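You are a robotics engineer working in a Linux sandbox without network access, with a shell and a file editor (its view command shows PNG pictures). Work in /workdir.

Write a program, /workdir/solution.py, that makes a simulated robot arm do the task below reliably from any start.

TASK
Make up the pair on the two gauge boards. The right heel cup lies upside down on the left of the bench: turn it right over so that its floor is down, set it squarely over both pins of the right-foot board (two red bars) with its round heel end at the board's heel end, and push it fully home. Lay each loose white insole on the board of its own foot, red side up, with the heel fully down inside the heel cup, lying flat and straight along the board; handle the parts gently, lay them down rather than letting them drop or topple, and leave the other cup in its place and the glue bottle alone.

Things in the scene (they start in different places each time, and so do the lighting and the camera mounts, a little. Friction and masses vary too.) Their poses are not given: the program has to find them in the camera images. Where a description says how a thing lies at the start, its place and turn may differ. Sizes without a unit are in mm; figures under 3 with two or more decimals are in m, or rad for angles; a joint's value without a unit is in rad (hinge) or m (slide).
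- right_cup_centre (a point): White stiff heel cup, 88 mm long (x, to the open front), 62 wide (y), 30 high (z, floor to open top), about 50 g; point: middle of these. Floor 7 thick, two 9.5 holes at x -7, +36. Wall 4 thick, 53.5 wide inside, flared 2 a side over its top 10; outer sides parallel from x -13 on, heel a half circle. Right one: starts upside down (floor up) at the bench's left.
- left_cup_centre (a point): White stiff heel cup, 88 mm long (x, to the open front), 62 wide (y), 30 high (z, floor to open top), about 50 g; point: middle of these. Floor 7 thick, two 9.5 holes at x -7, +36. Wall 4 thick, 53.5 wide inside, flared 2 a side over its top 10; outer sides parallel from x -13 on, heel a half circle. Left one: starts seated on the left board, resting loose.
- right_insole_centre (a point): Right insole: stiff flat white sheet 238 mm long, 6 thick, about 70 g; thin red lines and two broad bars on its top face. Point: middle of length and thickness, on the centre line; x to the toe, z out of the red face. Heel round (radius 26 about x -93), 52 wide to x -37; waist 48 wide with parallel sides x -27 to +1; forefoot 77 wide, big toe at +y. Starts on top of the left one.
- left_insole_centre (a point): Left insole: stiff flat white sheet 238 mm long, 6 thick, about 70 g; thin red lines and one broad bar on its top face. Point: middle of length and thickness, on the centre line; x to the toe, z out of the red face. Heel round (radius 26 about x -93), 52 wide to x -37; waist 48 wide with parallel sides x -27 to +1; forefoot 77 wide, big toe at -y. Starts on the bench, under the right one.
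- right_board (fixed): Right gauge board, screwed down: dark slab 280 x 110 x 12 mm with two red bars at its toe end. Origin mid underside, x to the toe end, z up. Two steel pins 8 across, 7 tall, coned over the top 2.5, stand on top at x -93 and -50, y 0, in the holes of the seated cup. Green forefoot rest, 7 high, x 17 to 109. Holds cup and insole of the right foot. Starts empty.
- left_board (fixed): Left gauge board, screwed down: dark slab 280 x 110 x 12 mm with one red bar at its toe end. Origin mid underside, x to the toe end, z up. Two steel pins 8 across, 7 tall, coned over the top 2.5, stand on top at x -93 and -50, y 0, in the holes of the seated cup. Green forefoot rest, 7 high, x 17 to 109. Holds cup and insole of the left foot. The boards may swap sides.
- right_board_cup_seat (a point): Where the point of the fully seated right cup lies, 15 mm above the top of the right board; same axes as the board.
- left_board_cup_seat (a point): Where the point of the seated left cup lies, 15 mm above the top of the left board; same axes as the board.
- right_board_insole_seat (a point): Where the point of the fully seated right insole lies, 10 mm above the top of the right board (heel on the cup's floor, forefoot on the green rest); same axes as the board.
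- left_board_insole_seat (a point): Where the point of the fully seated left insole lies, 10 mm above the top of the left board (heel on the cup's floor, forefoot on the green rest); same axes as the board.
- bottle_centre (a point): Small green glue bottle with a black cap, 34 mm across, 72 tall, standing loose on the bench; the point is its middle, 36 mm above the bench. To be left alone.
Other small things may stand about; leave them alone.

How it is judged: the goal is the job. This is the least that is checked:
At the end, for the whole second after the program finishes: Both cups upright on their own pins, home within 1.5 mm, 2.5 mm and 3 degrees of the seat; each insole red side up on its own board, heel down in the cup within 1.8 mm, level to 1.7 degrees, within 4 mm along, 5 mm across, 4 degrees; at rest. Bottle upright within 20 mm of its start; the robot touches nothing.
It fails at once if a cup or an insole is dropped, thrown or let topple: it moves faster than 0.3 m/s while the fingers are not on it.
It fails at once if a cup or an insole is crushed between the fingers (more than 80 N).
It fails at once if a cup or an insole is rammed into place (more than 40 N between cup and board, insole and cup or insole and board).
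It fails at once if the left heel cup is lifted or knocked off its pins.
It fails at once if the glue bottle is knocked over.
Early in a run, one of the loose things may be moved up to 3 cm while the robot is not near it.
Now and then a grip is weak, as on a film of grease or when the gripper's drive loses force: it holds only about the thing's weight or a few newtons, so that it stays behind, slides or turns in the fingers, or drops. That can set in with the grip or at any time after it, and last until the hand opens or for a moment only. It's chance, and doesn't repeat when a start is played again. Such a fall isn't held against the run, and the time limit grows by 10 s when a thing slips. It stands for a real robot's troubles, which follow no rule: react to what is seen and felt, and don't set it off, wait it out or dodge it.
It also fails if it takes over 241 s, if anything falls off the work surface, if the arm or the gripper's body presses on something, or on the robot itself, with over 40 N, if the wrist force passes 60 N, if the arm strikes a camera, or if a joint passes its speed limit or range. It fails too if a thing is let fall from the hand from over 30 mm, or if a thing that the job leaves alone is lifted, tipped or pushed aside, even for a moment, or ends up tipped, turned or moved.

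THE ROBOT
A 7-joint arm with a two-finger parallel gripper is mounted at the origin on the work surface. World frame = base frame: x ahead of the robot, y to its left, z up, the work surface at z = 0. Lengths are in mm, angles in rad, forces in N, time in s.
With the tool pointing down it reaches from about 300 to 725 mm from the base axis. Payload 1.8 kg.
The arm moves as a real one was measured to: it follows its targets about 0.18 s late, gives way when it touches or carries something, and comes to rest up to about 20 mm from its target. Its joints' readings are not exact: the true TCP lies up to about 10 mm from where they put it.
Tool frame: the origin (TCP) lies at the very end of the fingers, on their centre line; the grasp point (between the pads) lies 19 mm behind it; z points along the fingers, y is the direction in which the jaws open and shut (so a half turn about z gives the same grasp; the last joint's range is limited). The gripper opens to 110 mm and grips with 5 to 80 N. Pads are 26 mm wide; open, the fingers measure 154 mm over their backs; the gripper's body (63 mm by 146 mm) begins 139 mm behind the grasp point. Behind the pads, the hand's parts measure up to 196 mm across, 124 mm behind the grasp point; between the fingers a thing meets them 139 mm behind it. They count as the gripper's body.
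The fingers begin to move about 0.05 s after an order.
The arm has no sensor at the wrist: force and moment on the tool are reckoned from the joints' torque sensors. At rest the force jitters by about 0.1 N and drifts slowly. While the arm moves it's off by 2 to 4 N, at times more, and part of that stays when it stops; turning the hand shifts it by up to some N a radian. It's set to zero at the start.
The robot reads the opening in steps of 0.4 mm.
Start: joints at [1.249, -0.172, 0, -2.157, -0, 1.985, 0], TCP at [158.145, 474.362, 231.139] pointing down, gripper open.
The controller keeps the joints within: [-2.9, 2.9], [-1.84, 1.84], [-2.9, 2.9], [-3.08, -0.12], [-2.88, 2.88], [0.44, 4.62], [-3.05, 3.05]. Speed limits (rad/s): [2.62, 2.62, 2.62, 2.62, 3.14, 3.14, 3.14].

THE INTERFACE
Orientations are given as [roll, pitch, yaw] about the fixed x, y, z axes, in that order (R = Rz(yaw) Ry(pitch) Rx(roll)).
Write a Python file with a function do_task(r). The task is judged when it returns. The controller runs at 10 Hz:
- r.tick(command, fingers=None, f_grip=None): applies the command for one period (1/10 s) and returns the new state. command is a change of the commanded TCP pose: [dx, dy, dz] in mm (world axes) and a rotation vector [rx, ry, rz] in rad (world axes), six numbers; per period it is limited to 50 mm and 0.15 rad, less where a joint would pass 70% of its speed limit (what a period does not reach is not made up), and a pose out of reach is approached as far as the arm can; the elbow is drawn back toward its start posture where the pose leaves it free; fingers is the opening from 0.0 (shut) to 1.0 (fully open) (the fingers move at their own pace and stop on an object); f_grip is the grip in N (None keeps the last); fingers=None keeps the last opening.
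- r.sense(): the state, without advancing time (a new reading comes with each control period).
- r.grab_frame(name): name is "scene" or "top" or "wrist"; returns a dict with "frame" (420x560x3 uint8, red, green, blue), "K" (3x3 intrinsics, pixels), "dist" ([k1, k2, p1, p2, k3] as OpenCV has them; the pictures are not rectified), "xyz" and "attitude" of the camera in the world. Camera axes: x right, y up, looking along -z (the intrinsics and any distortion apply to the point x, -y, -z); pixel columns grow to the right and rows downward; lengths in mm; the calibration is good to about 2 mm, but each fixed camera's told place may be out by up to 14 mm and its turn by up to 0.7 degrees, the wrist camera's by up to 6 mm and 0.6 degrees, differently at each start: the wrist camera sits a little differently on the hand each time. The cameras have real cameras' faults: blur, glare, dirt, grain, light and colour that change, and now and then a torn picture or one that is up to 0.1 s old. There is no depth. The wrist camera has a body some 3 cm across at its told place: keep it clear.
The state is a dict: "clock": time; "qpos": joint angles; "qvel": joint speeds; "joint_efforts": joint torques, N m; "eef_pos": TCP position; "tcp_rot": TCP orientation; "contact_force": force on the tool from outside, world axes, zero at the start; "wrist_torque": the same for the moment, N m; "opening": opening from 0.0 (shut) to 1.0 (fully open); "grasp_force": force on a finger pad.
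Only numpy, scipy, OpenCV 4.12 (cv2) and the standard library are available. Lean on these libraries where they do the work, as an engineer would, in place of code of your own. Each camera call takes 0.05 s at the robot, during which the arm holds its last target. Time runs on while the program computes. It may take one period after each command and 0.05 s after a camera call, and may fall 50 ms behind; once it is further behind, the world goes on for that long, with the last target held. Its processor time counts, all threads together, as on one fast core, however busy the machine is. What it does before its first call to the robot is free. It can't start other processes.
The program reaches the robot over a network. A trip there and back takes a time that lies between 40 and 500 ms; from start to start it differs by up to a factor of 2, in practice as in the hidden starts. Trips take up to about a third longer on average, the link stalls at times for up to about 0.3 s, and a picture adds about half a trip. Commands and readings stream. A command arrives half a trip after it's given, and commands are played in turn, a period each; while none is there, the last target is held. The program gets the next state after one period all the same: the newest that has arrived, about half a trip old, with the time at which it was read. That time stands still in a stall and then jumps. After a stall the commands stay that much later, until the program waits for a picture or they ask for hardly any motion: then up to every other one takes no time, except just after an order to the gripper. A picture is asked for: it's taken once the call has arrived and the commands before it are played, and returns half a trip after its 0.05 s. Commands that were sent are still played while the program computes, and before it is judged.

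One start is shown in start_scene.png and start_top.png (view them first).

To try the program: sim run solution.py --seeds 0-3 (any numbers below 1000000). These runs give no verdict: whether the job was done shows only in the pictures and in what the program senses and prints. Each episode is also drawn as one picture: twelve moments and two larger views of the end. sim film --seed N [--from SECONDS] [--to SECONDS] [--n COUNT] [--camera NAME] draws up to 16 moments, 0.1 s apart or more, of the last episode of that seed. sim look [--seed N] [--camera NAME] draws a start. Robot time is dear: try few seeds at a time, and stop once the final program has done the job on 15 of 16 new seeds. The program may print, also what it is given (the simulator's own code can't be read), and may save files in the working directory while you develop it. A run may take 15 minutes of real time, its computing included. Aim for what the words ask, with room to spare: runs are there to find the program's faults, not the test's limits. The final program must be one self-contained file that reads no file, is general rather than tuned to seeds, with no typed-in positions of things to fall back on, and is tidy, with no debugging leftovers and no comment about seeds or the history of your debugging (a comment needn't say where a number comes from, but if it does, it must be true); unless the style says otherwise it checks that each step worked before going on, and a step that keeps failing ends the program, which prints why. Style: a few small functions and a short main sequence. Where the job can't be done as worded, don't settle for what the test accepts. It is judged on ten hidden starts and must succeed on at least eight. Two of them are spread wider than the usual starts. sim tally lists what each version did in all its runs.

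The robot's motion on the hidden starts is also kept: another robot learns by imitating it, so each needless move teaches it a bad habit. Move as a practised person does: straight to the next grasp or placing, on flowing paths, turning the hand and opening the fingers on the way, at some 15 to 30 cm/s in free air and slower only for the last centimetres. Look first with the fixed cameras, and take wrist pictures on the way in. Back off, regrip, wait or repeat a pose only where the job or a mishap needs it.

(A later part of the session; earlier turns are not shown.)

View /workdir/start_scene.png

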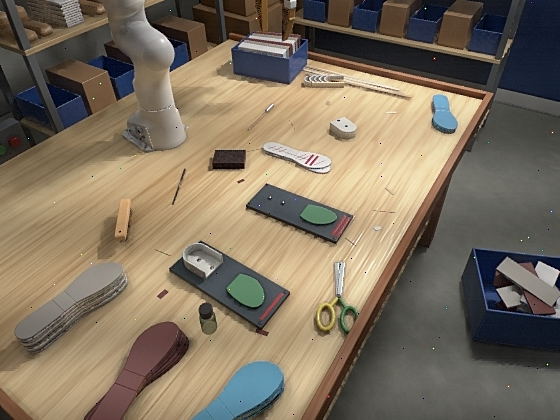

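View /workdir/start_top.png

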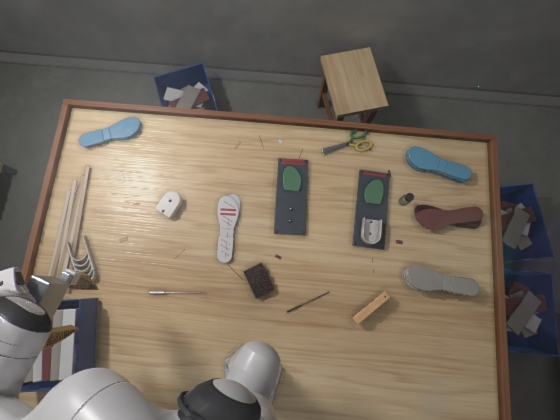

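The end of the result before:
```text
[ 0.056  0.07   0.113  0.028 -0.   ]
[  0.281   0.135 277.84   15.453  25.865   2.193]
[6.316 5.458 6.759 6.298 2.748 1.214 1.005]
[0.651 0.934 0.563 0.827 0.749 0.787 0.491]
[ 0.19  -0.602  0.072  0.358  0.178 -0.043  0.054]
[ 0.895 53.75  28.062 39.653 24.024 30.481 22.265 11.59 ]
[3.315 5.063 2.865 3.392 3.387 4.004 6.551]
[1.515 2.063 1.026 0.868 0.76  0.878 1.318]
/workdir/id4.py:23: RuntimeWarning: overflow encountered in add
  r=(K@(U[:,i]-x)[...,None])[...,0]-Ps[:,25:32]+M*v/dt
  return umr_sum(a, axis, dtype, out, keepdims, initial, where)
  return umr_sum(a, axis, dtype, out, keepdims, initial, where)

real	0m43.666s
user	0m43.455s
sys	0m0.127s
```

```bash
cd /workdir; cat > g1.py <<'E'
import pickle,glob,cv2,numpy as np
from scipy.spatial.transform import Rotation as Rot
from scipy.optimize import least_squares
from scipy.ndimage import map_coordinates
np.set_printoptions(precision=2,suppress=True,linewidth=200)
def P4(p,R):
    T=np.eye(4);T[:3,:3]=R;T[:3,3]=p;return T
def cam(f): return P4(f['xyz'],Rot.from_euler('xyz',f['attitude']).as_matrix()*[1,-1,-1])
def tool(s): return P4(s['eef_pos'],Rot.from_euler('xyz',s['tcp_rot']).as_matrix())
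def ap(T,P): return P@T[:3,:3].T+T[:3,3]
def und(f): return cv2.undistort(f['frame'],f['K'],f['dist'])
def proj(f,C,P):
    p=ap(np.linalg.inv(C),P)@f['K'].T;return p[...,:2]/p[...,2:]
def rect(f,C,T,x0,x1,y0,y1,z,s=5):
    xs=np.arange(x0,x1,1/s);ys=np.arange(y1,y0,-1/s)
    P=np.stack(np.broadcast_arrays(xs[None],ys[:,None],z),-1)
    im=cv2.remap(und(f),proj(f,C,ap(T,P)).astype('f4'),None,cv2.INTER_CUBIC)
    o=im.copy()
    for x in range(x0,x1,10): cv2.line(o,((x-x0)*s,0),((x-x0)*s,9999),(0,0,255));cv2.putText(im,str(x),((x-x0)*s,12),0,.35,(0,0,0))
    for y in range(y0,y1,10): cv2.line(o,(0,(y1-y)*s),(9999,(y1-y)*s),(0,0,255));cv2.putText(im,str(y),(0,(y1-y)*s),0,.35,(0,0,0))
    return cv2.addWeighted(im,.8,o,.2,0)
if __name__=='__main__':
    fs=[pickle.load(open(f,'rb')) for f in sorted(glob.glob('d/p1*.pkl'))]
    # finger inner faces, rectified, at the told mount
    out=[]
    for o in fs[1:7]:
        f=o['wrist'][0];H=tool(o['s'])
        out.append(np.hstack([rect(f,cam(f),H@P4([0,y,0],np.array([[0,1,0],[0,0,1],[1,0,0.]])),-140,20,-30,30,0) for y in (-55,55)]))
    cv2.imwrite('d/a.png',np.vstack(out)[...,::-1])
    log,pics=pickle.load(open('d/ex2.pkl','rb'))
    cv2.imwrite('d/b.png',np.hstack([cv2.resize(und(pics[i][0])[:,170:390],None,fx=3,fy=3,interpolation=cv2.INTER_CUBIC) for i in (0,2,4)])[...,::-1])
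E
python3 g1.py
```

View /workdir/d/a.png

View /workdir/d/b.png

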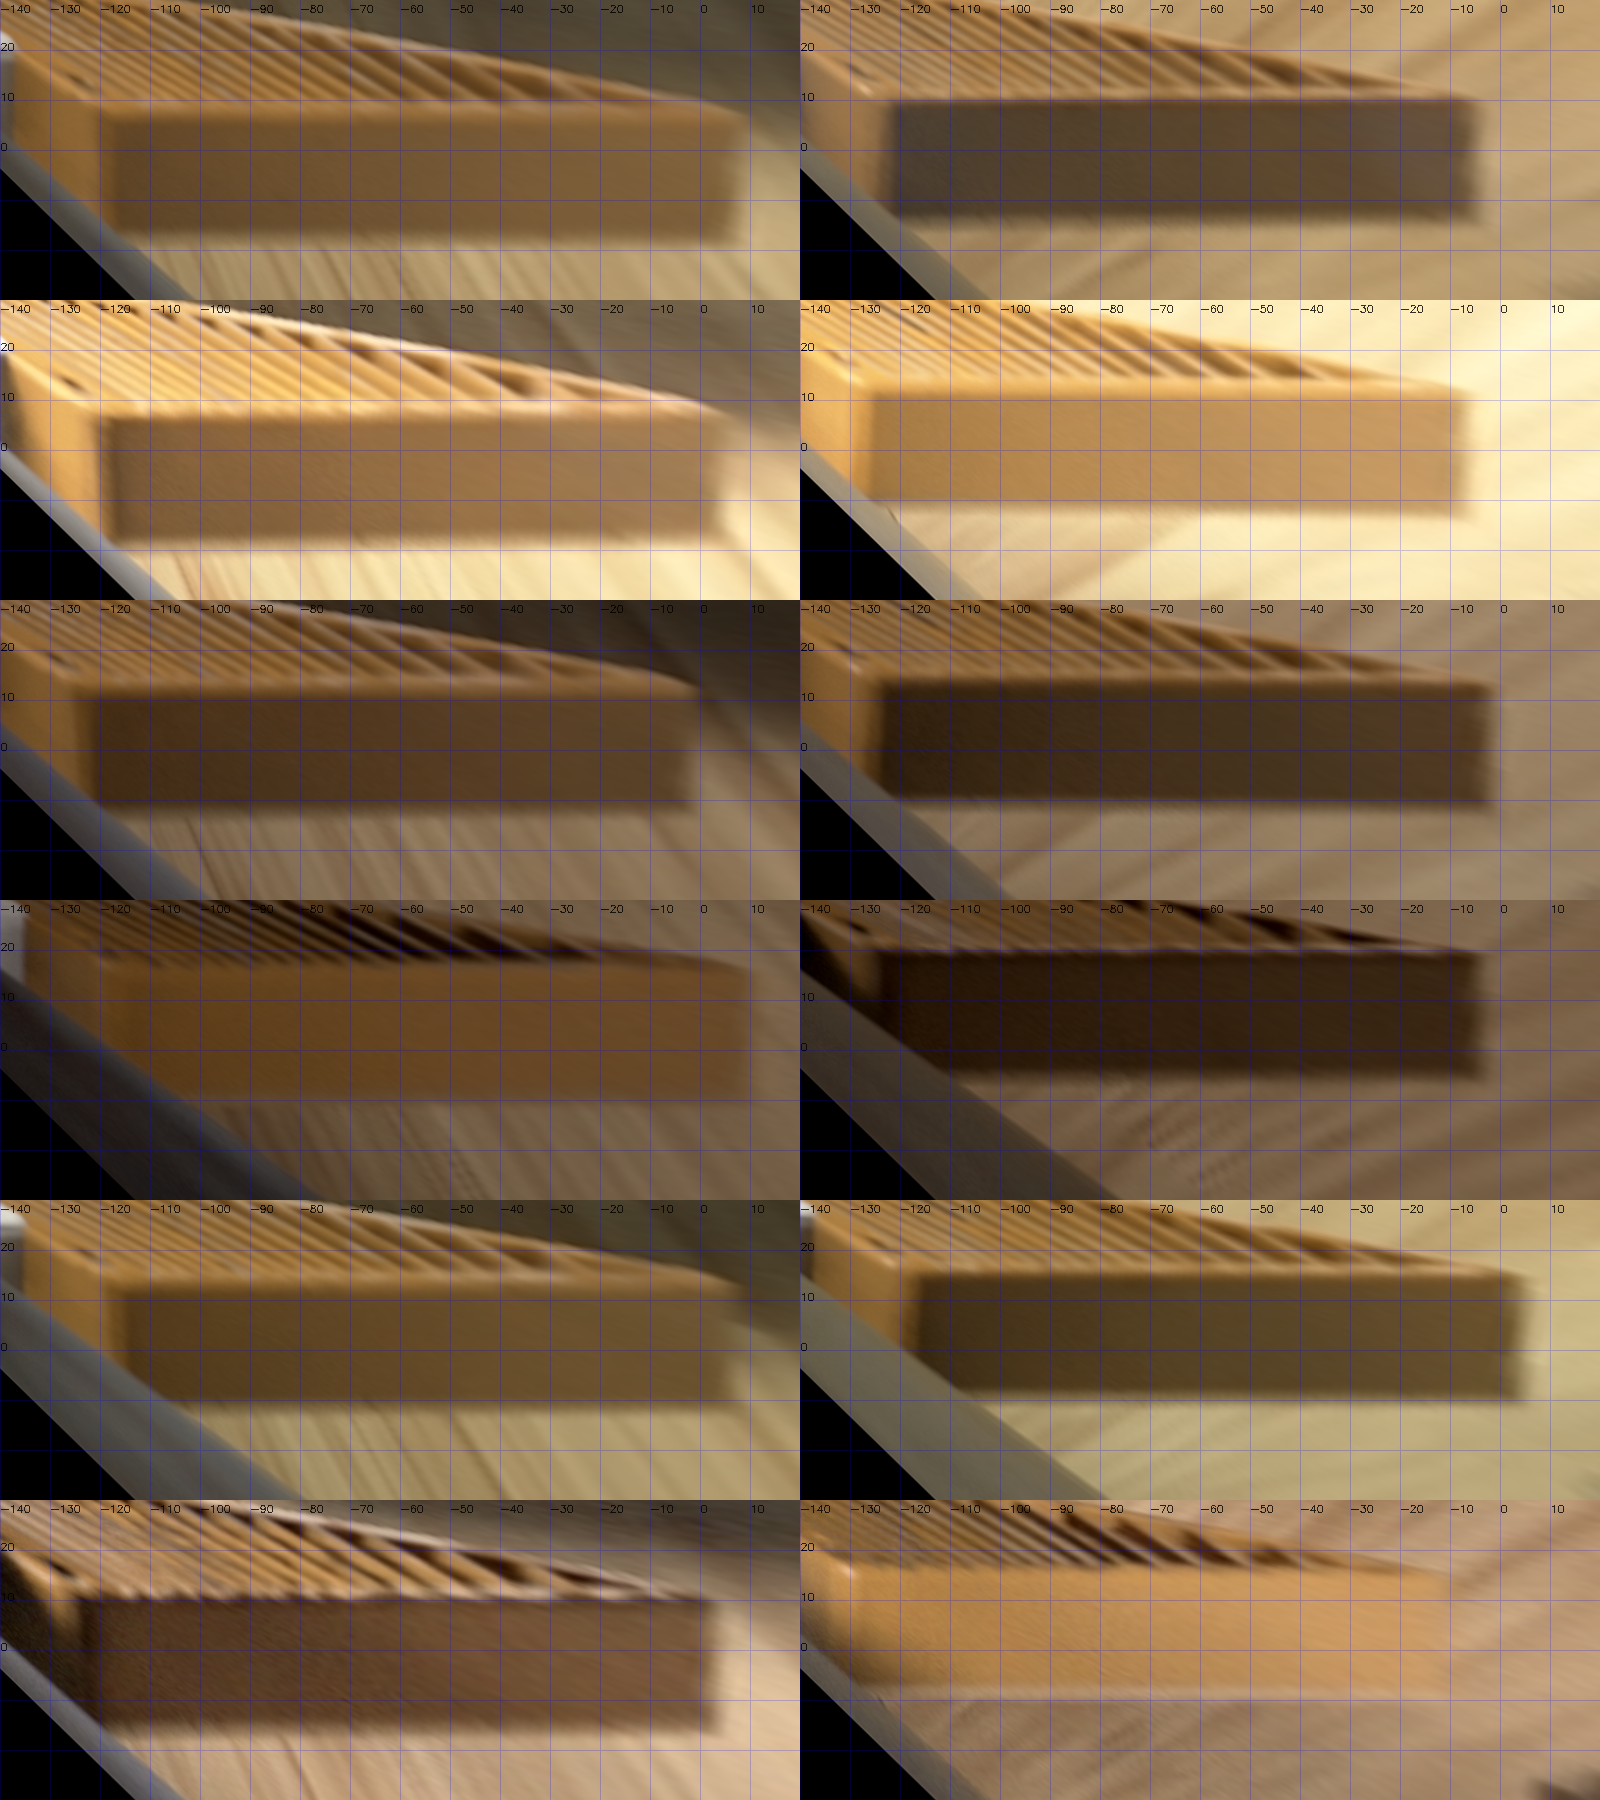

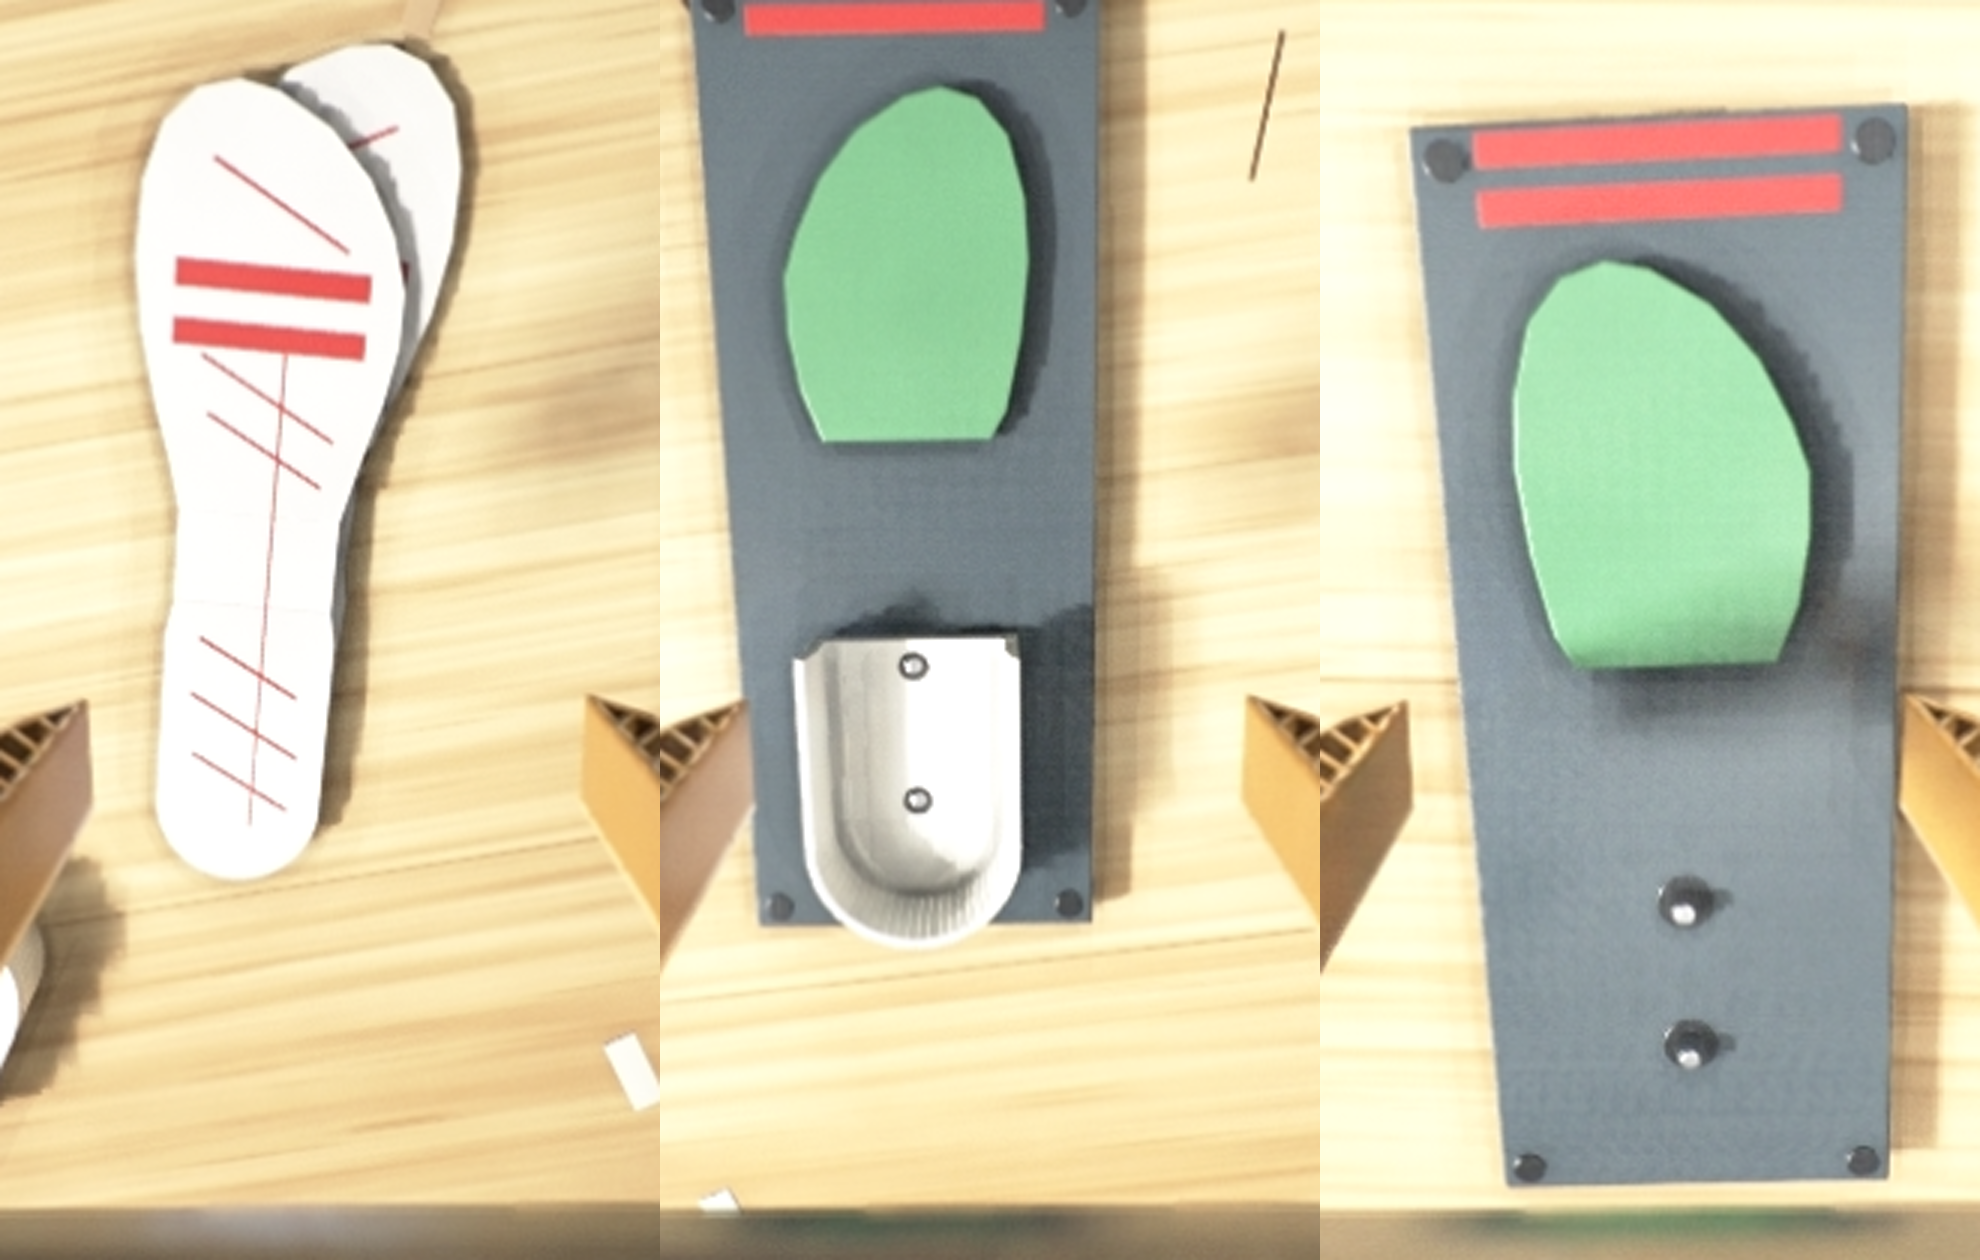

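```bash
cd /workdir; cat > g2.py <<'E'
from g1 import *
log,pics=pickle.load(open('d/ex2.pkl','rb'))
def px(X,off): return (np.array(X,float)-[off,0]+.5)/3-.5+[170,0]
def fitpts(f,P,uv,z0,full):
    C=cam(f)
    def T(p): return P4(p[:3],Rot.from_rotvec([p[4],p[5],p[3]]).as_matrix())
    s=least_squares(lambda p:np.r_[(proj(f,C,ap(T(p),np.array(P,float)))-uv).ravel(),p[4:]*(10 if full else 1e4)],[550,0,z0,0,0,0]);print(s.x,np.degrees(s.x[3:]),s.fun);return T(s.x)
def back(f,T,uv,z):
    C=np.linalg.inv(T)@cam(f);d=np.c_[uv,np.ones(len(uv))]@np.linalg.inv(f['K']).T@C[:3,:3].T
    return (C[:3,3]+d*((z-C[2,3])/d[:,2:]))[:,:2]
f=pics[4][0]
T=fitpts(f,[[140,55,12],[140,-55,12],[-140,55,12],[-140,-55,12]],px([[1411,128],[1907,103],[1507,1186],[1889,1178]],1320),0,1)
a=rect(f,cam(f),T,-150,150,-60,60,12,6);b=rect(f,cam(f),T,-150,150,-60,60,19,6)
f=pics[0][0]
T2=fitpts(f,[[-119,0,3],[1,24,3],[1,-24,3],[-27,24,3],[-27,-24,3],[-93,26,3],[-93,-26,3]],px([[238,881],[177,512],[340,522],[171,600],[331,608],[156,808],[319,815]],0),9,0)
c=rect(f,cam(f),T2,-150,150,-60,60,3,6)
cv2.imwrite('d/a.png',np.vstack([a,b[120:600],c[90:630]])[...,::-1])
E
python3 g2.py
```

View /workdir/d/a.png

```text
[ 489.29 -284.19    1.98    0.03   -0.01    0.  ] [ 1.96 -0.47  0.13] [-0.11  0.01  0.07  0.16 -0.43 -0.12  0.47 -0.09 -0.08  0.02]
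[627.16 212.86  17.63  -0.26   0.    -0.  ] [-15.18   0.    -0.  ] [-0.73  1.02 -0.27 -0.99 -0.92 -0.36  0.53  0.36 -0.2   1.5   0.78 -1.47  0.86 -0.04  0.   -0.  ]
```

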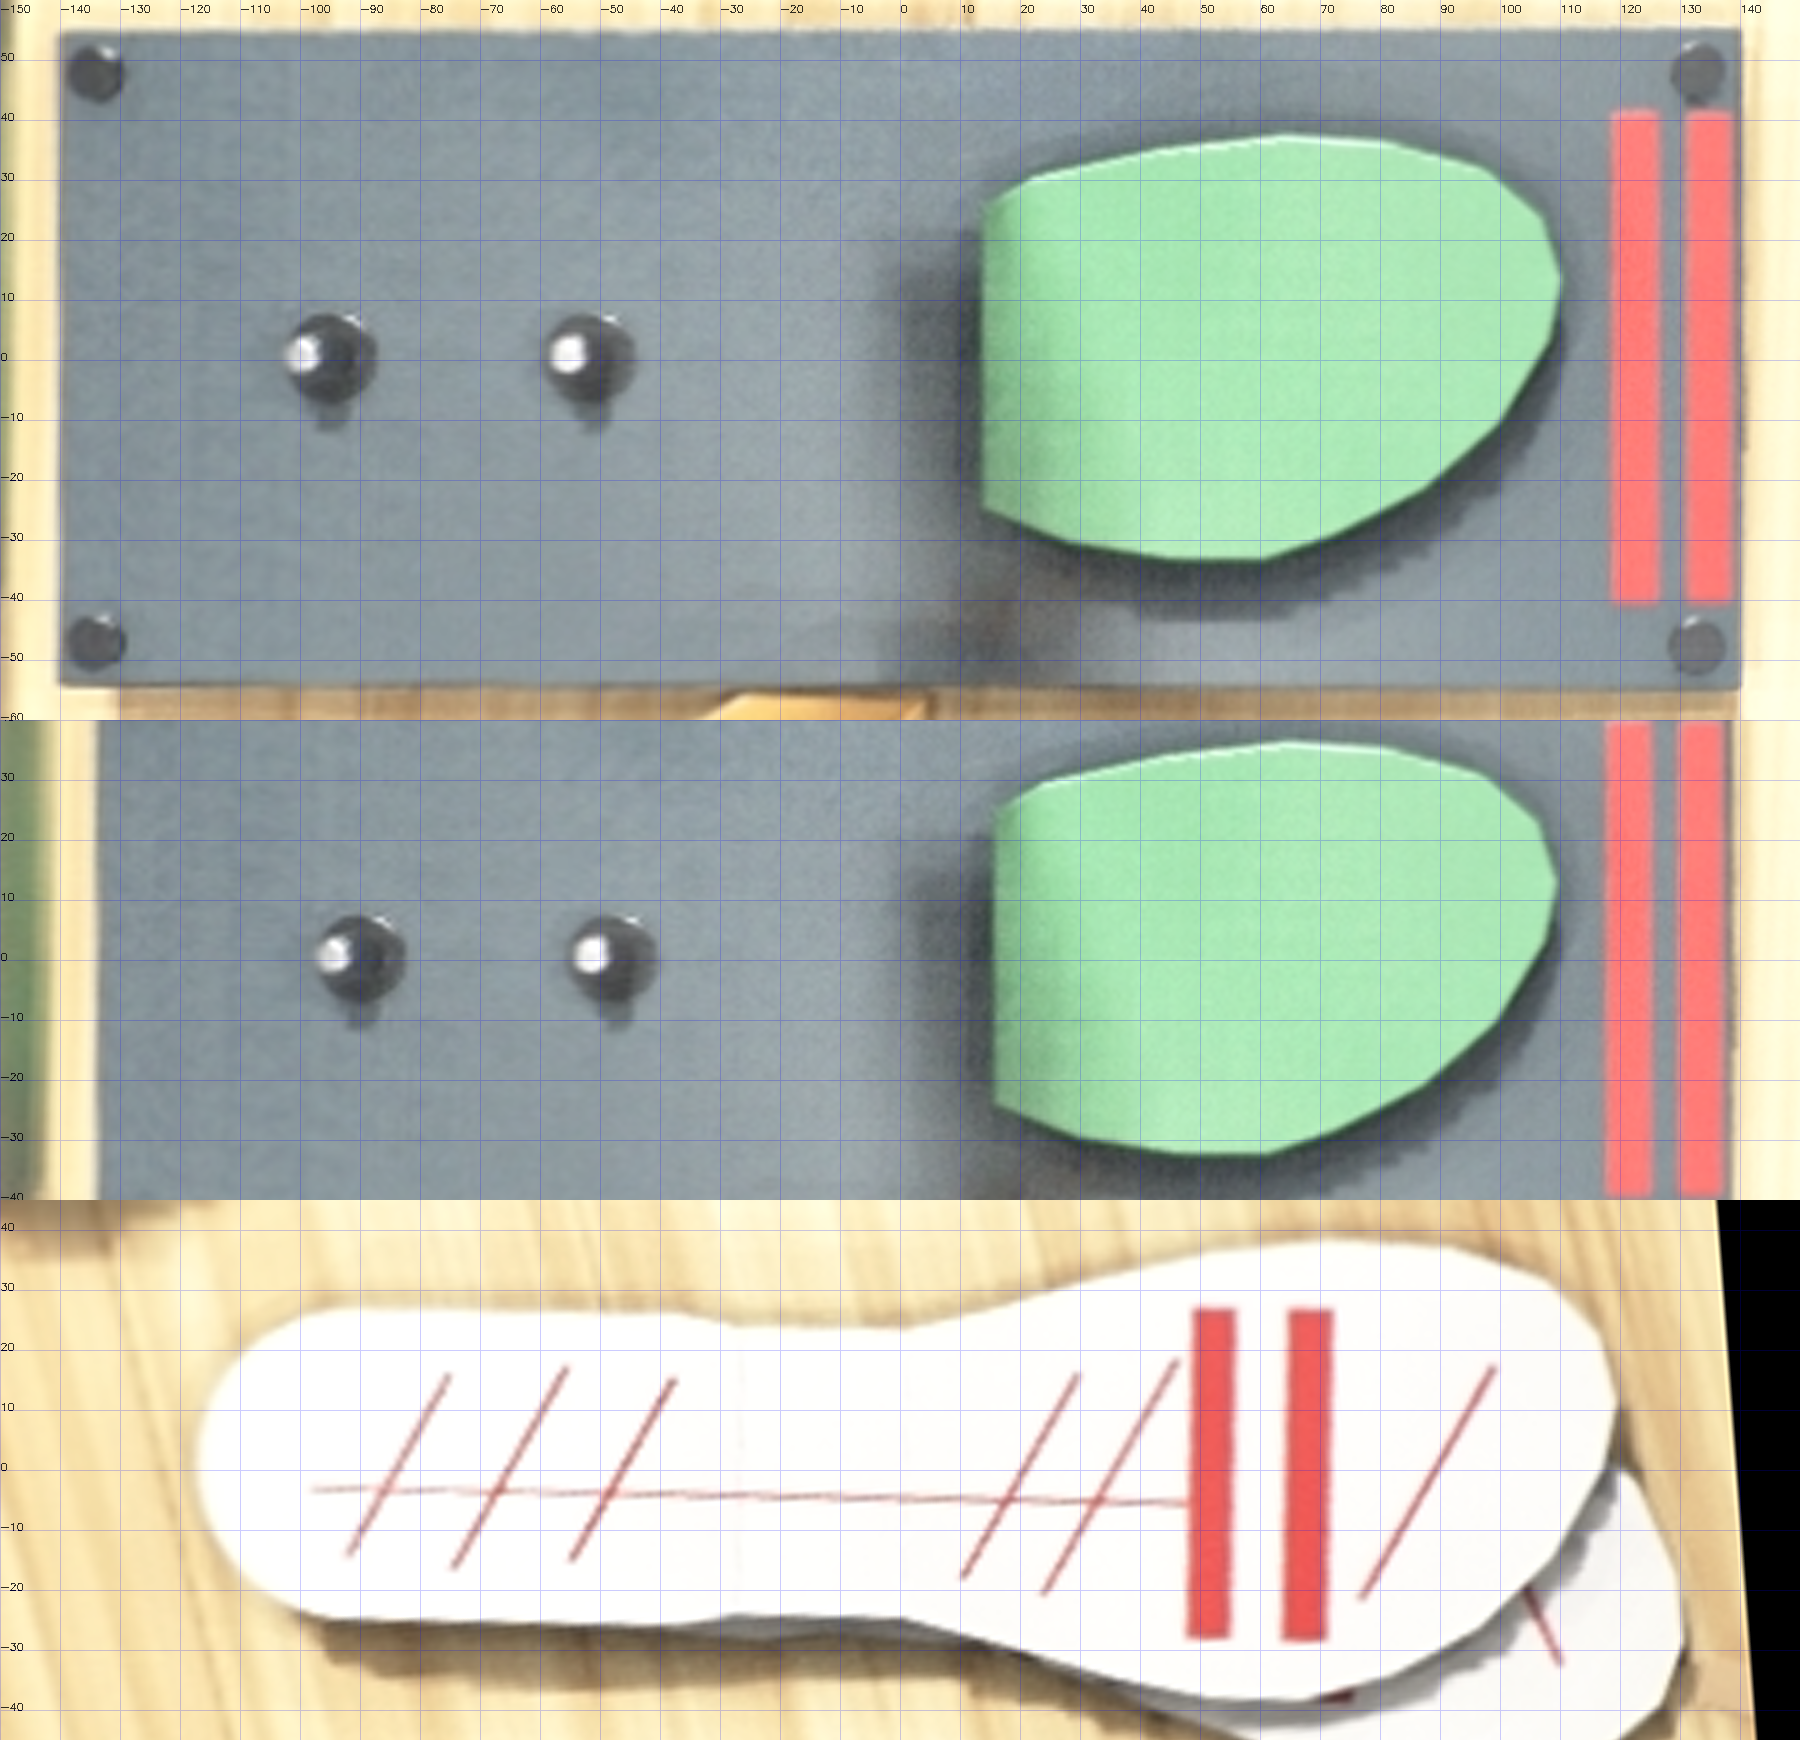

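```bash
cd /workdir; mkdir -p src; cat > src/a_head.py <<'E'
"""Turn the right heel cup over, seat it on its gauge board and lay both insoles in their cups.

Poses are 4x4 matrices in mm. The fixed cameras tell roughly where things are; the wrist camera,
whose mount is measured from the fingers it sees, gives the poses that the hand acts on.
"""
from collections import deque, namedtuple

import cv2
import numpy as np
from numpy.linalg import inv, norm
from scipy.ndimage import gaussian_filter1d, maximum_filter
from scipy.optimize import least_squares
from scipy.spatial.transform import Rotation

cv2.setNumThreads(1)


class Mishap(Exception):
    """A step did not work; looking again and repeating it may."""


# ---------------------------------------------------------------- poses

def pose(x=0.0, y=0.0, z=0.0, yaw=0.0, pitch=0.0, roll=0.0):
    """Pose from a place and angles in degrees."""
    return framed([x, y, z], Rotation.from_euler("xyz", [roll, pitch, yaw], degrees=True).as_matrix())


def framed(origin, rotation):
    T = np.eye(4)
    T[:3, :3], T[:3, 3] = rotation, origin
    return T


def placed(T, points):
    return np.asarray(points, float) @ T[:3, :3].T + T[:3, 3]


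def shifted(T, twist):
    """T moved by twist[:3] and turned about its origin by twist[3:], both in world axes."""
    return framed(T[:3, 3] + twist[:3], cv2.Rodrigues(np.array(twist[3:], float))[0] @ T[:3, :3])


def between(A, B):
    """The twist that takes A to B."""
    return np.r_[B[:3, 3] - A[:3, 3], Rotation.from_matrix(B[:3, :3] @ A[:3, :3].T).as_rotvec()]


def raised(T, height):
    return pose(z=height) @ T


def heading(vector):
    return np.degrees(np.arctan2(vector[1], vector[0]))


def hand_at(x, y, z, yaw=0.0, lean=0.0):
    """Hand pointing down with its camera toward `yaw`, fingertips swung `lean` degrees that way."""
    return pose(x, y, z, yaw, -lean, 180)


E
cat > src/b_arm.py <<'E'
# ---------------------------------------------------------------- arm

LINKS = [(0, 333, 0), (0, 0, -90), (0, 316, 90), (82.5, 0, 90), (-82.5, 384, -90), (0, 0, 90), (88, 0, 90)]
LINK_POSES = [pose(roll=twist) @ pose(a, 0, d) for a, d, twist in LINKS]
TOOL_LENGTH, FLANGE_LENGTH, JAW_TRAVEL = 348.3, 135.0, 110.0
Q_MIN = np.array([-2.9, -1.84, -2.9, -3.08, -2.88, 0.44, -3.05])
Q_MAX = np.array([2.9, 1.84, 2.9, -0.12, 2.88, 4.62, 3.05])
Q_STEP = 0.045 * np.array([2.62, 2.62, 2.62, 2.62, 3.14, 3.14, 3.14])
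METRES = np.array([1e-3, 1e-3, 1e-3, 1, 1, 1])

# The arm's response, fitted to logged moves (SI units): springs, dampers and dry friction.
ELBOW_PULL = np.array([0, 0.056, 0.07, 0.11, 0.028, 0, 0])
JOINT_SPRING = np.diag([54, 28, 40, 24, 30, 22, 11.6])
HAND_SPRING = np.diag([280, 280, 280, 15.5, 15.5, 15.5])
JOINT_DAMPER = np.diag([6.3, 5.5, 6.8, 6.3, 2.7, 1.2, 1.0])
HAND_DAMPER = np.diag([26, 26, 26, 2.2, 2.2, 2.2])
FRICTION = np.array([0.65, 0.93, 0.56, 0.83, 0.75, 0.79, 0.49])
SAG = np.array([0.19, -0.6, 0.07, 0.36, 0.18, -0.04, 0.05])


def kinematics(q, length=TOOL_LENGTH):
    """Pose and Jacobian (SI units) of the point `length` along the last joint's axis."""
    T, joints = np.eye(4), []
    for link, c, s in zip(LINK_POSES, np.cos(q), np.sin(q)):
        T = T @ link @ np.array([[c, -s, 0, 0], [s, c, 0, 0], [0, 0, 1, 0], [0, 0, 0, 1]])
        joints.append(T)
    axes, origins = np.array(joints)[:, :3, 2], np.array(joints)[:, :3, 3]
    tip = origins[-1] + length * axes[-1]
    return framed(tip, T[:3, :3]), np.vstack([np.cross(axes, tip - origins).T / 1000, axes.T])


def joints_toward(q, goal, q_home):
    """One period of the controller's inverse kinematics, without its limits."""
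    pull = ELBOW_PULL * (q_home - q)
    for _ in range(2):
        T, J = kinematics(q)
        q = q + pull + J.T @ np.linalg.solve(J @ J.T + 1e-5 * np.eye(6), between(T, goal) * METRES - J @ pull)
        pull = np.zeros(7)
    return q


class Arm:
    """Makes the measured hand pose follow `goal`, allowing for the arm's lag and friction."""

    def __init__(self, robot):
        self.robot, self.state = robot, robot.sense()
        self.q = self.q_home = np.array(self.state["qpos"])
        self.goal = self.sent = self.hand
        self.trail = deque([self.goal] * 8, maxlen=8)
        self.trim, self.slide = np.zeros(6), np.zeros(7)
        self.jaws, self.squeeze, self.held_width = JAW_TRAVEL, 20.0, None
        self.mount = np.eye(4)

    @property
    def hand(self):
        return framed(self.state["eef_pos"], Rotation.from_euler("xyz", self.state["tcp_rot"]).as_matrix())

    @property
    def gap(self):
        return self.state["opening"] * JAW_TRAVEL

    @property
    def speed(self):
        return 1000 * norm(kinematics(self.state["qpos"])[1][:3] @ self.state["qvel"])

    def path_error(self):
        """Twist from the hand to the nearest of the goals it can have got to by now."""
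        errors = np.array([between(self.hand, goal) for goal in list(self.trail)[:6]])
        errors = np.linspace(errors[:-1], errors[1:], 5).reshape(-1, 6)
        return errors[np.argmin(norm(errors * [1, 1, 1, 200, 200, 200], axis=1))]

    def step(self, goal, correct=True):
        """One period toward `goal`; with correct=False the hand is left free to yield to contact."""
        q = np.clip(joints_toward(self.q, goal, self.q_home), Q_MIN, Q_MAX)
        rate, J, Jf = (q - self.q) * 10, kinematics(q)[1], kinematics(q, FLANGE_LENGTH)[1]
        wanted = 0.3 * rate
        if correct:
            error = self.path_error()
            wanted = wanted + np.linalg.pinv(J) @ (between(self.hand, goal) * METRES)
            self.trim += GAIN * np.clip(error, -ERROR_CAP, ERROR_CAP)
        push = np.tanh(wanted / EPS)
        self.slide += SMOOTH * (push - np.abs(push) * self.slide)
        torque = (JOINT_DAMPER + Jf.T @ HAND_DAMPER @ Jf) @ rate * LEAD + SHARE * FRICTION * self.slide + SAG
        lead = J @ np.linalg.solve(JOINT_SPRING + Jf.T @ HAND_SPRING @ Jf, torque) / METRES
        command = between(self.sent, shifted(goal, lead + self.trim))
        command /= max(1, norm(command[:3]) / 48, norm(command[3:]) / 0.145)
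        self.state = self.robot.tick(command, self.jaws / JAW_TRAVEL, self.squeeze)
        self.sent, self.goal, self.q = shifted(self.sent, command), goal, q
        self.trail.append(goal)
        if self.held_width and self.gap < self.held_width - 5:
            self.held_width = None
            raise Mishap("the part slipped out of the fingers")

    def move(self, *waypoints, speed=220.0, blend=0.5):
        """Flow through the waypoints: each leg starts while the one before is dying away."""
        start = self.goal
        legs = [between(a, b) for a, b in zip((start,) + waypoints, waypoints)]
        spans = np.array([0.35 + max(norm(leg[:3]) / speed, norm(leg[3:]) / 0.85) for leg in legs])
        begins = np.r_[0, np.cumsum(spans[:-1] - blend * np.minimum(spans[:-1], spans[1:]))]

        def at(time):
            T = start
            for leg, u in zip(legs, np.clip((time - begins) / spans, 0, 1)):
                T = shifted(T, leg * u * u * (3 - 2 * u))
            return T

        time = 0.0
        while time < begins[-1] + spans[-1]:
            haste = np.max(np.abs(joints_toward(self.q, at(time + 0.1), self.q_home) - self.q) / Q_STEP)
            time += 0.1 / np.clip(haste, 1, 4)
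            self.step(at(time))

    def settle(self, within=1.0, periods=15):
        """Hold the goal until the hand rests within so many mm of it."""
        for _ in range(periods):
            error = between(self.hand, self.goal)
            if norm(error[:3]) < within and norm(error[3:]) < within / 100 and self.speed < 4 + 2 * within:
                break
            self.step(self.goal)

GAIN,EPS,SMOOTH,SHARE,LEAD=.15,.004,.6,.8,.8
ERROR_CAP=np.array([3,3,3,.01,.01,.01])
E
cat > plant.py <<'E'
import numpy as np,sys
src=open('src/a_head.py').read()+open('src/b_arm.py').read()
exec(src)
class Fake:
    def __init__(s,seed):
        g=s.g=np.random.default_rng(seed);p=np.load('d/par.npy');s.q0=np.array([1.249,-0.172,0,-2.157,0,1.985,0])
        s.q=s.q0.copy();s.v=np.zeros(7);s.qt=s.q0.copy();s.T=kinematics(s.q)[0]
        s.F=p[18:25]*g.uniform(.7,1.35,7);s.b=p[25:32]+g.normal(0,.15,7);s.kq=np.diag(p[33:40]*g.uniform(.85,1.15,7));s.kx=HAND_SPRING*g.uniform(.8,1.4)
        s.D=JOINT_DAMPER*g.uniform(.8,1.2,7);s.M=np.array([1,1,1,.7,.15,.15,.1])*.9
        s.n=g.integers(6,16);s.hist=[(s.q,s.v)]*30;s.pull=g.uniform(.85,1.15)
    def sense(s):
        q,v=s.hist[-1-s.n];T=kinematics(q)[0]
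        return dict(qpos=q,qvel=v+s.g.normal(0,.0012,7),eef_pos=T[:3,3],tcp_rot=Rotation.from_matrix(T[:3,:3]).as_euler('xyz'),opening=1.)
    def tick(s,c,*a):
        s.T=shifted(s.T,c);old=s.qt;s.qt=joints_toward(s.qt,s.T,old+(s.q0-old)*s.pull)
        k=np.max(abs(s.qt-old)/(Q_STEP/.045*.07))
        if k>1: s.qt=old+(s.qt-old)/k;s.T=kinematics(s.qt)[0];print('clip',end=' ')
        J=kinematics(s.q,135)[1];K=s.kq+J.T@s.kx@J;dt=.02;A=s.D+J.T@HAND_DAMPER@J+np.diag(s.M/dt)+K*dt
        for i in range(5):
            r=K@(old+(s.qt-old)*(i+1)/5-s.q)-s.b+s.M*s.v/dt;v=s.v.copy()
            for it in range(4):
                for j in range(7):
                    z=r[j]-A[j]@v+A[j,j]*v[j];v[j]=np.sign(z)*max(0,abs(z)-s.F[j])/A[j,j]
            s.v=v;s.q=s.q+v*dt;s.hist.append((s.q,v))
        return s.sense()
def trial(seed):
    a=Arm(Fake(seed));g=np.random.default_rng(seed);out=[]
    for H in [hand_at(500,380,15,-50,-45),hand_at(450,330,25,-55,45),hand_at(450,330,40,-55,-65),hand_at(g.uniform(440,600),g.uniform(-250,0),25,0,22),hand_at(560,200,10,15),hand_at(520,-200,20,0)]:
        a.move(raised(a.goal,40),raised(H,60)) if out else a.move(raised(H,60));a.settle(8,6)
        H=shifted(H,np.r_[g.normal(0,7,3),g.normal(0,.01,3)])
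        a.move(raised(H,10),speed=120);e=[]
        for i in range(16):
            d=between(a.hand,a.goal);e.append([norm(d[:2]),abs(d[2]),np.degrees(norm(d[3:]))]);a.step(a.goal)
        out.append(e)
    return out
if __name__=='__main__':
    from multiprocessing import Pool
    np.set_printoptions(precision=2,suppress=True,linewidth=200)
    for par in eval(sys.argv[1]):
        GAIN,EPS,SMOOTH,SHARE,LEAD=par
        with Pool(4) as p:e=np.concatenate(p.map(trial,range(12)))
        print(par)
        for k in range(3):print('  ',np.median(e[:,[3,5,8,11,15],k],0),np.percentile(e[:,[3,5,8,11,15],k],90,0))
E
time OMP_NUM_THREADS=1 python3 plant.py "[(.15,.004,.6,.8,.8),(.15,.004,.6,0,.8),(.15,.002,.6,.8,.8),(.25,.004,.6,.8,.8),(.15,.004,1,.8,1),(.08,.002,1,.8,1),(.15,.002,1,.6,1),(.15,.001,1,.6,1)]"
```

```text
(0.15, 0.004, 0.6, 0.8, 0.8)
   [2.14 2.03 1.59 1.21 0.93] [4.5  4.17 3.32 2.87 2.17]
   [1.51 1.19 1.25 1.37 0.84] [3.57 3.51 3.1  2.85 2.  ]
   [0.46 0.42 0.36 0.29 0.21] [1.04 0.87 0.61 0.5  0.43]
(0.15, 0.004, 0.6, 0, 0.8)
   [4.38 3.2  2.67 2.24 2.04] [8.39 7.33 5.66 4.34 3.55]
   [4.91 5.08 4.81 4.3  2.96] [9.29 8.66 8.44 7.63 6.68]
   [1.24 1.06 0.83 0.6  0.54] [2.08 1.88 1.56 1.22 0.92]
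(0.15, 0.002, 0.6, 0.8, 0.8)
   [2.11 2.05 1.58 1.14 0.94] [4.39 3.88 3.3  2.8  2.11]
   [1.54 1.17 1.44 1.6  0.78] [3.61 3.41 3.05 2.75 1.87]
   [0.44 0.42 0.35 0.27 0.18] [0.98 0.87 0.6  0.48 0.43]
(0.25, 0.004, 0.6, 0.8, 0.8)
   [2.5  2.23 1.8  1.56 1.65] [5.25 4.4  3.95 3.6  2.97]
   [1.63 1.69 1.58 1.37 1.06] [3.73 3.74 3.64 3.38 2.3 ]
   [0.57 0.49 0.37 0.36 0.31] [1.02 0.9  0.67 0.66 0.58]
(0.15, 0.004, 1, 0.8, 1)
   [2.32 2.02 1.75 1.11 0.87] [5.19 4.37 3.19 2.71 1.73]
   [1.65 1.48 1.78 1.57 0.77] [4.03 4.1  3.7  3.   2.01]
   [0.49 0.46 0.37 0.27 0.2 ] [1.22 1.05 0.75 0.58 0.43]
(0.08, 0.002, 1, 0.8, 1)
   [2.2  1.98 1.41 1.13 0.99] [3.95 3.48 2.94 2.38 1.74]
   [1.66 1.36 1.19 1.15 0.93] [4.39 3.55 2.78 2.51 2.12]
   [0.49 0.46 0.38 0.32 0.26] [0.89 0.73 0.7  0.58 0.49]
(0.15, 0.002, 1, 0.6, 1)
   [2.4  1.9  1.53 1.32 1.04] [5.69 4.65 3.41 3.26 2.43]
   [1.66 1.77 2.02 1.68 0.9 ] [4.29 4.52 3.96 3.2  2.38]
   [0.62 0.53 0.4  0.35 0.26] [1.16 1.06 0.87 0.65 0.53]
(0.15, 0.001, 1, 0.6, 1)
   [2.42 1.96 1.52 1.34 1.  ] [5.65 4.51 3.26 3.24 2.43]
   [1.66 1.83 2.08 1.62 0.81] [4.18 4.43 3.94 3.16 2.29]
   [0.63 0.53 0.4  0.35 0.27] [1.15 1.07 0.87 0.64 0.53]

real	0m17.930s
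user	1m4.872s
sys	0m0.472s
```

```bash
cd /workdir; python3 - <<'E'
s=open('src/b_arm.py').read()
s=s.replace("""            wanted = wanted + np.linalg.pinv(J) @ (between(self.hand, goal) * METRES)
            self.trim += GAIN * np.clip(error, -ERROR_CAP, ERROR_CAP)
""","""            wanted = wanted + np.linalg.pinv(J) @ (between(self.hand, goal) * METRES * np.repeat([1,RW],3))
            d = np.repeat([GAIN,RG],3) * (np.clip(error, -CAP*ERROR_CAP, CAP*ERROR_CAP) - SM*self.fly)
            self.fly = self.fly*DEC + d
            self.trim += d
        self.trim *= 1-LEAK*min(1,norm(rate)/.5)
""").replace("self.mount = np.eye(4)","self.mount = np.eye(4);self.fly=np.zeros(6)").replace("[:6]])","[:int(WIN)]])").replace("wanted = 0.3 * rate","wanted = AH * rate")
open('src/b_try.py','w').write(s)
E
sed -i 's/b_arm/b_try/' plant.py
cat > opt.py <<'E'
import plant,numpy as np
from multiprocessing import Pool
np.set_printoptions(precision=3,suppress=True,linewidth=200)
N='GAIN EPS SMOOTH SHARE LEAD RW RG CAP SM DEC LEAK WIN AH'.split()
def ev(p):
    for n,v in zip(N,p): setattr(plant,n,v)
    e=np.concatenate([plant.trial(s) for s in range(10)])[:,[3,5,8,11,15]]
    return np.sqrt((e**2).mean(0))
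m=np.log([.25,.003,.7,.75,.8,.6,.2,1.5,.5,.7,.05,5.5,.3]);sd=np.array([.5,.7,.3,.25,.25,.7,.6,.6,.7,.2,1,.2,.8])
hi=np.array([1,1,1,1.1,1.3,2,1,9,1.5,.9,1,8,2]);g=np.random.default_rng(0)
with Pool(4) as P:
  for it in range(10):
    X=np.minimum(m+sd*g.normal(size=(48,len(m))),np.log(hi));X[0]=m;X[:,11]=np.maximum(X[:,11],np.log(2.1));E=P.map(ev,np.exp(X));c=np.array([(e@[1,.7,1.5]).mean() for e in E])
    b=np.argsort(c)[:10];print(it,c[0],c[b[0]],np.exp(m),E[0].T[0],E[0].T[1],E[0].T[2],flush=True);m=X[b].mean(0);sd=.6*sd+.4*X[b].std(0)
E
time OMP_NUM_THREADS=1 python3 opt.py | sed 's/clip //g'
```

```text
0 4.541265170681773 2.9269478596229774 [0.25  0.003 0.7   0.75  0.8   0.6   0.2   1.5   0.5   0.7   0.05  5.5   0.3  ] [3.074 2.395 1.867 1.75  1.208] [2.609 3.2   3.208 2.078 0.917] [0.85  0.697 0.502 0.376 0.244]
1 3.025156625076348 2.6223123698723634 [0.227 0.003 0.613 0.724 0.744 0.425 0.19  1.163 0.79  0.732 0.063 6.364 0.249] [2.23  1.951 1.27  1.149 1.078] [1.505 1.45  1.663 1.374 0.936] [0.415 0.373 0.339 0.33  0.275]
2 2.8215474039753508 2.703594004676804 [0.191 0.003 0.598 0.751 0.72  0.334 0.18  1.185 0.807 0.723 0.094 6.799 0.364] [2.066 1.905 1.207 0.991 1.038] [1.441 1.325 1.43  1.219 0.961] [0.387 0.349 0.304 0.315 0.27 ]
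3 2.736014896837032 2.67923380719472 [0.189 0.001 0.597 0.777 0.697 0.321 0.142 1.21  1.077 0.722 0.077 6.64  0.448] [1.942 1.843 1.13  0.995 1.005] [1.409 1.246 1.349 1.209 0.962] [0.387 0.352 0.298 0.303 0.288]
4 2.5984833893548407 2.4703498831367816 [0.201 0.002 0.59  0.796 0.609 0.356 0.157 1.059 1.016 0.703 0.076 7.096 0.516] [1.813 1.695 1.19  1.    1.053] [1.411 1.18  1.117 1.029 0.864] [0.37  0.328 0.284 0.292 0.275]
5 2.469888880331537 2.4486850003153564 [0.234 0.002 0.64  0.833 0.514 0.329 0.12  1.132 1.232 0.739 0.075 7.515 0.601] [1.731 1.641 1.022 0.979 0.975] [1.378 1.075 1.069 0.962 0.781] [0.354 0.325 0.289 0.297 0.278]
6 2.412081693781636 2.219876872547503 [0.214 0.001 0.683 0.877 0.488 0.411 0.174 0.967 1.215 0.725 0.066 7.739 0.702] [1.667 1.605 1.038 1.17  0.952] [1.35  0.985 1.02  0.944 0.825] [0.318 0.283 0.265 0.272 0.224]
7 2.3699166167798422 2.287849772952294 [0.244 0.001 0.784 0.879 0.437 0.373 0.191 0.901 1.237 0.718 0.07  7.638 0.789] [1.657 1.576 1.033 1.147 0.953] [1.359 0.943 1.023 0.888 0.769] [0.309 0.274 0.261 0.262 0.225]
8 2.3265012724623935 2.2281239917880713 [0.239 0.002 0.875 0.897 0.429 0.362 0.2   0.772 1.292 0.7   0.08  7.792 0.913] [1.615 1.534 1.003 1.126 0.939] [1.363 0.902 0.981 0.903 0.768] [0.302 0.276 0.263 0.257 0.217]
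9 2.2557527599165335 2.205664693988158 [0.226 0.002 0.962 0.893 0.467 0.329 0.2   0.626 1.317 0.665 0.087 7.791 0.88 ] [1.572 1.465 1.001 1.065 0.898] [1.307 0.855 0.938 0.931 0.737] [0.297 0.275 0.261 0.249 0.211]

real	12m43.994s
user	50m18.747s
sys	0m0.502s
```

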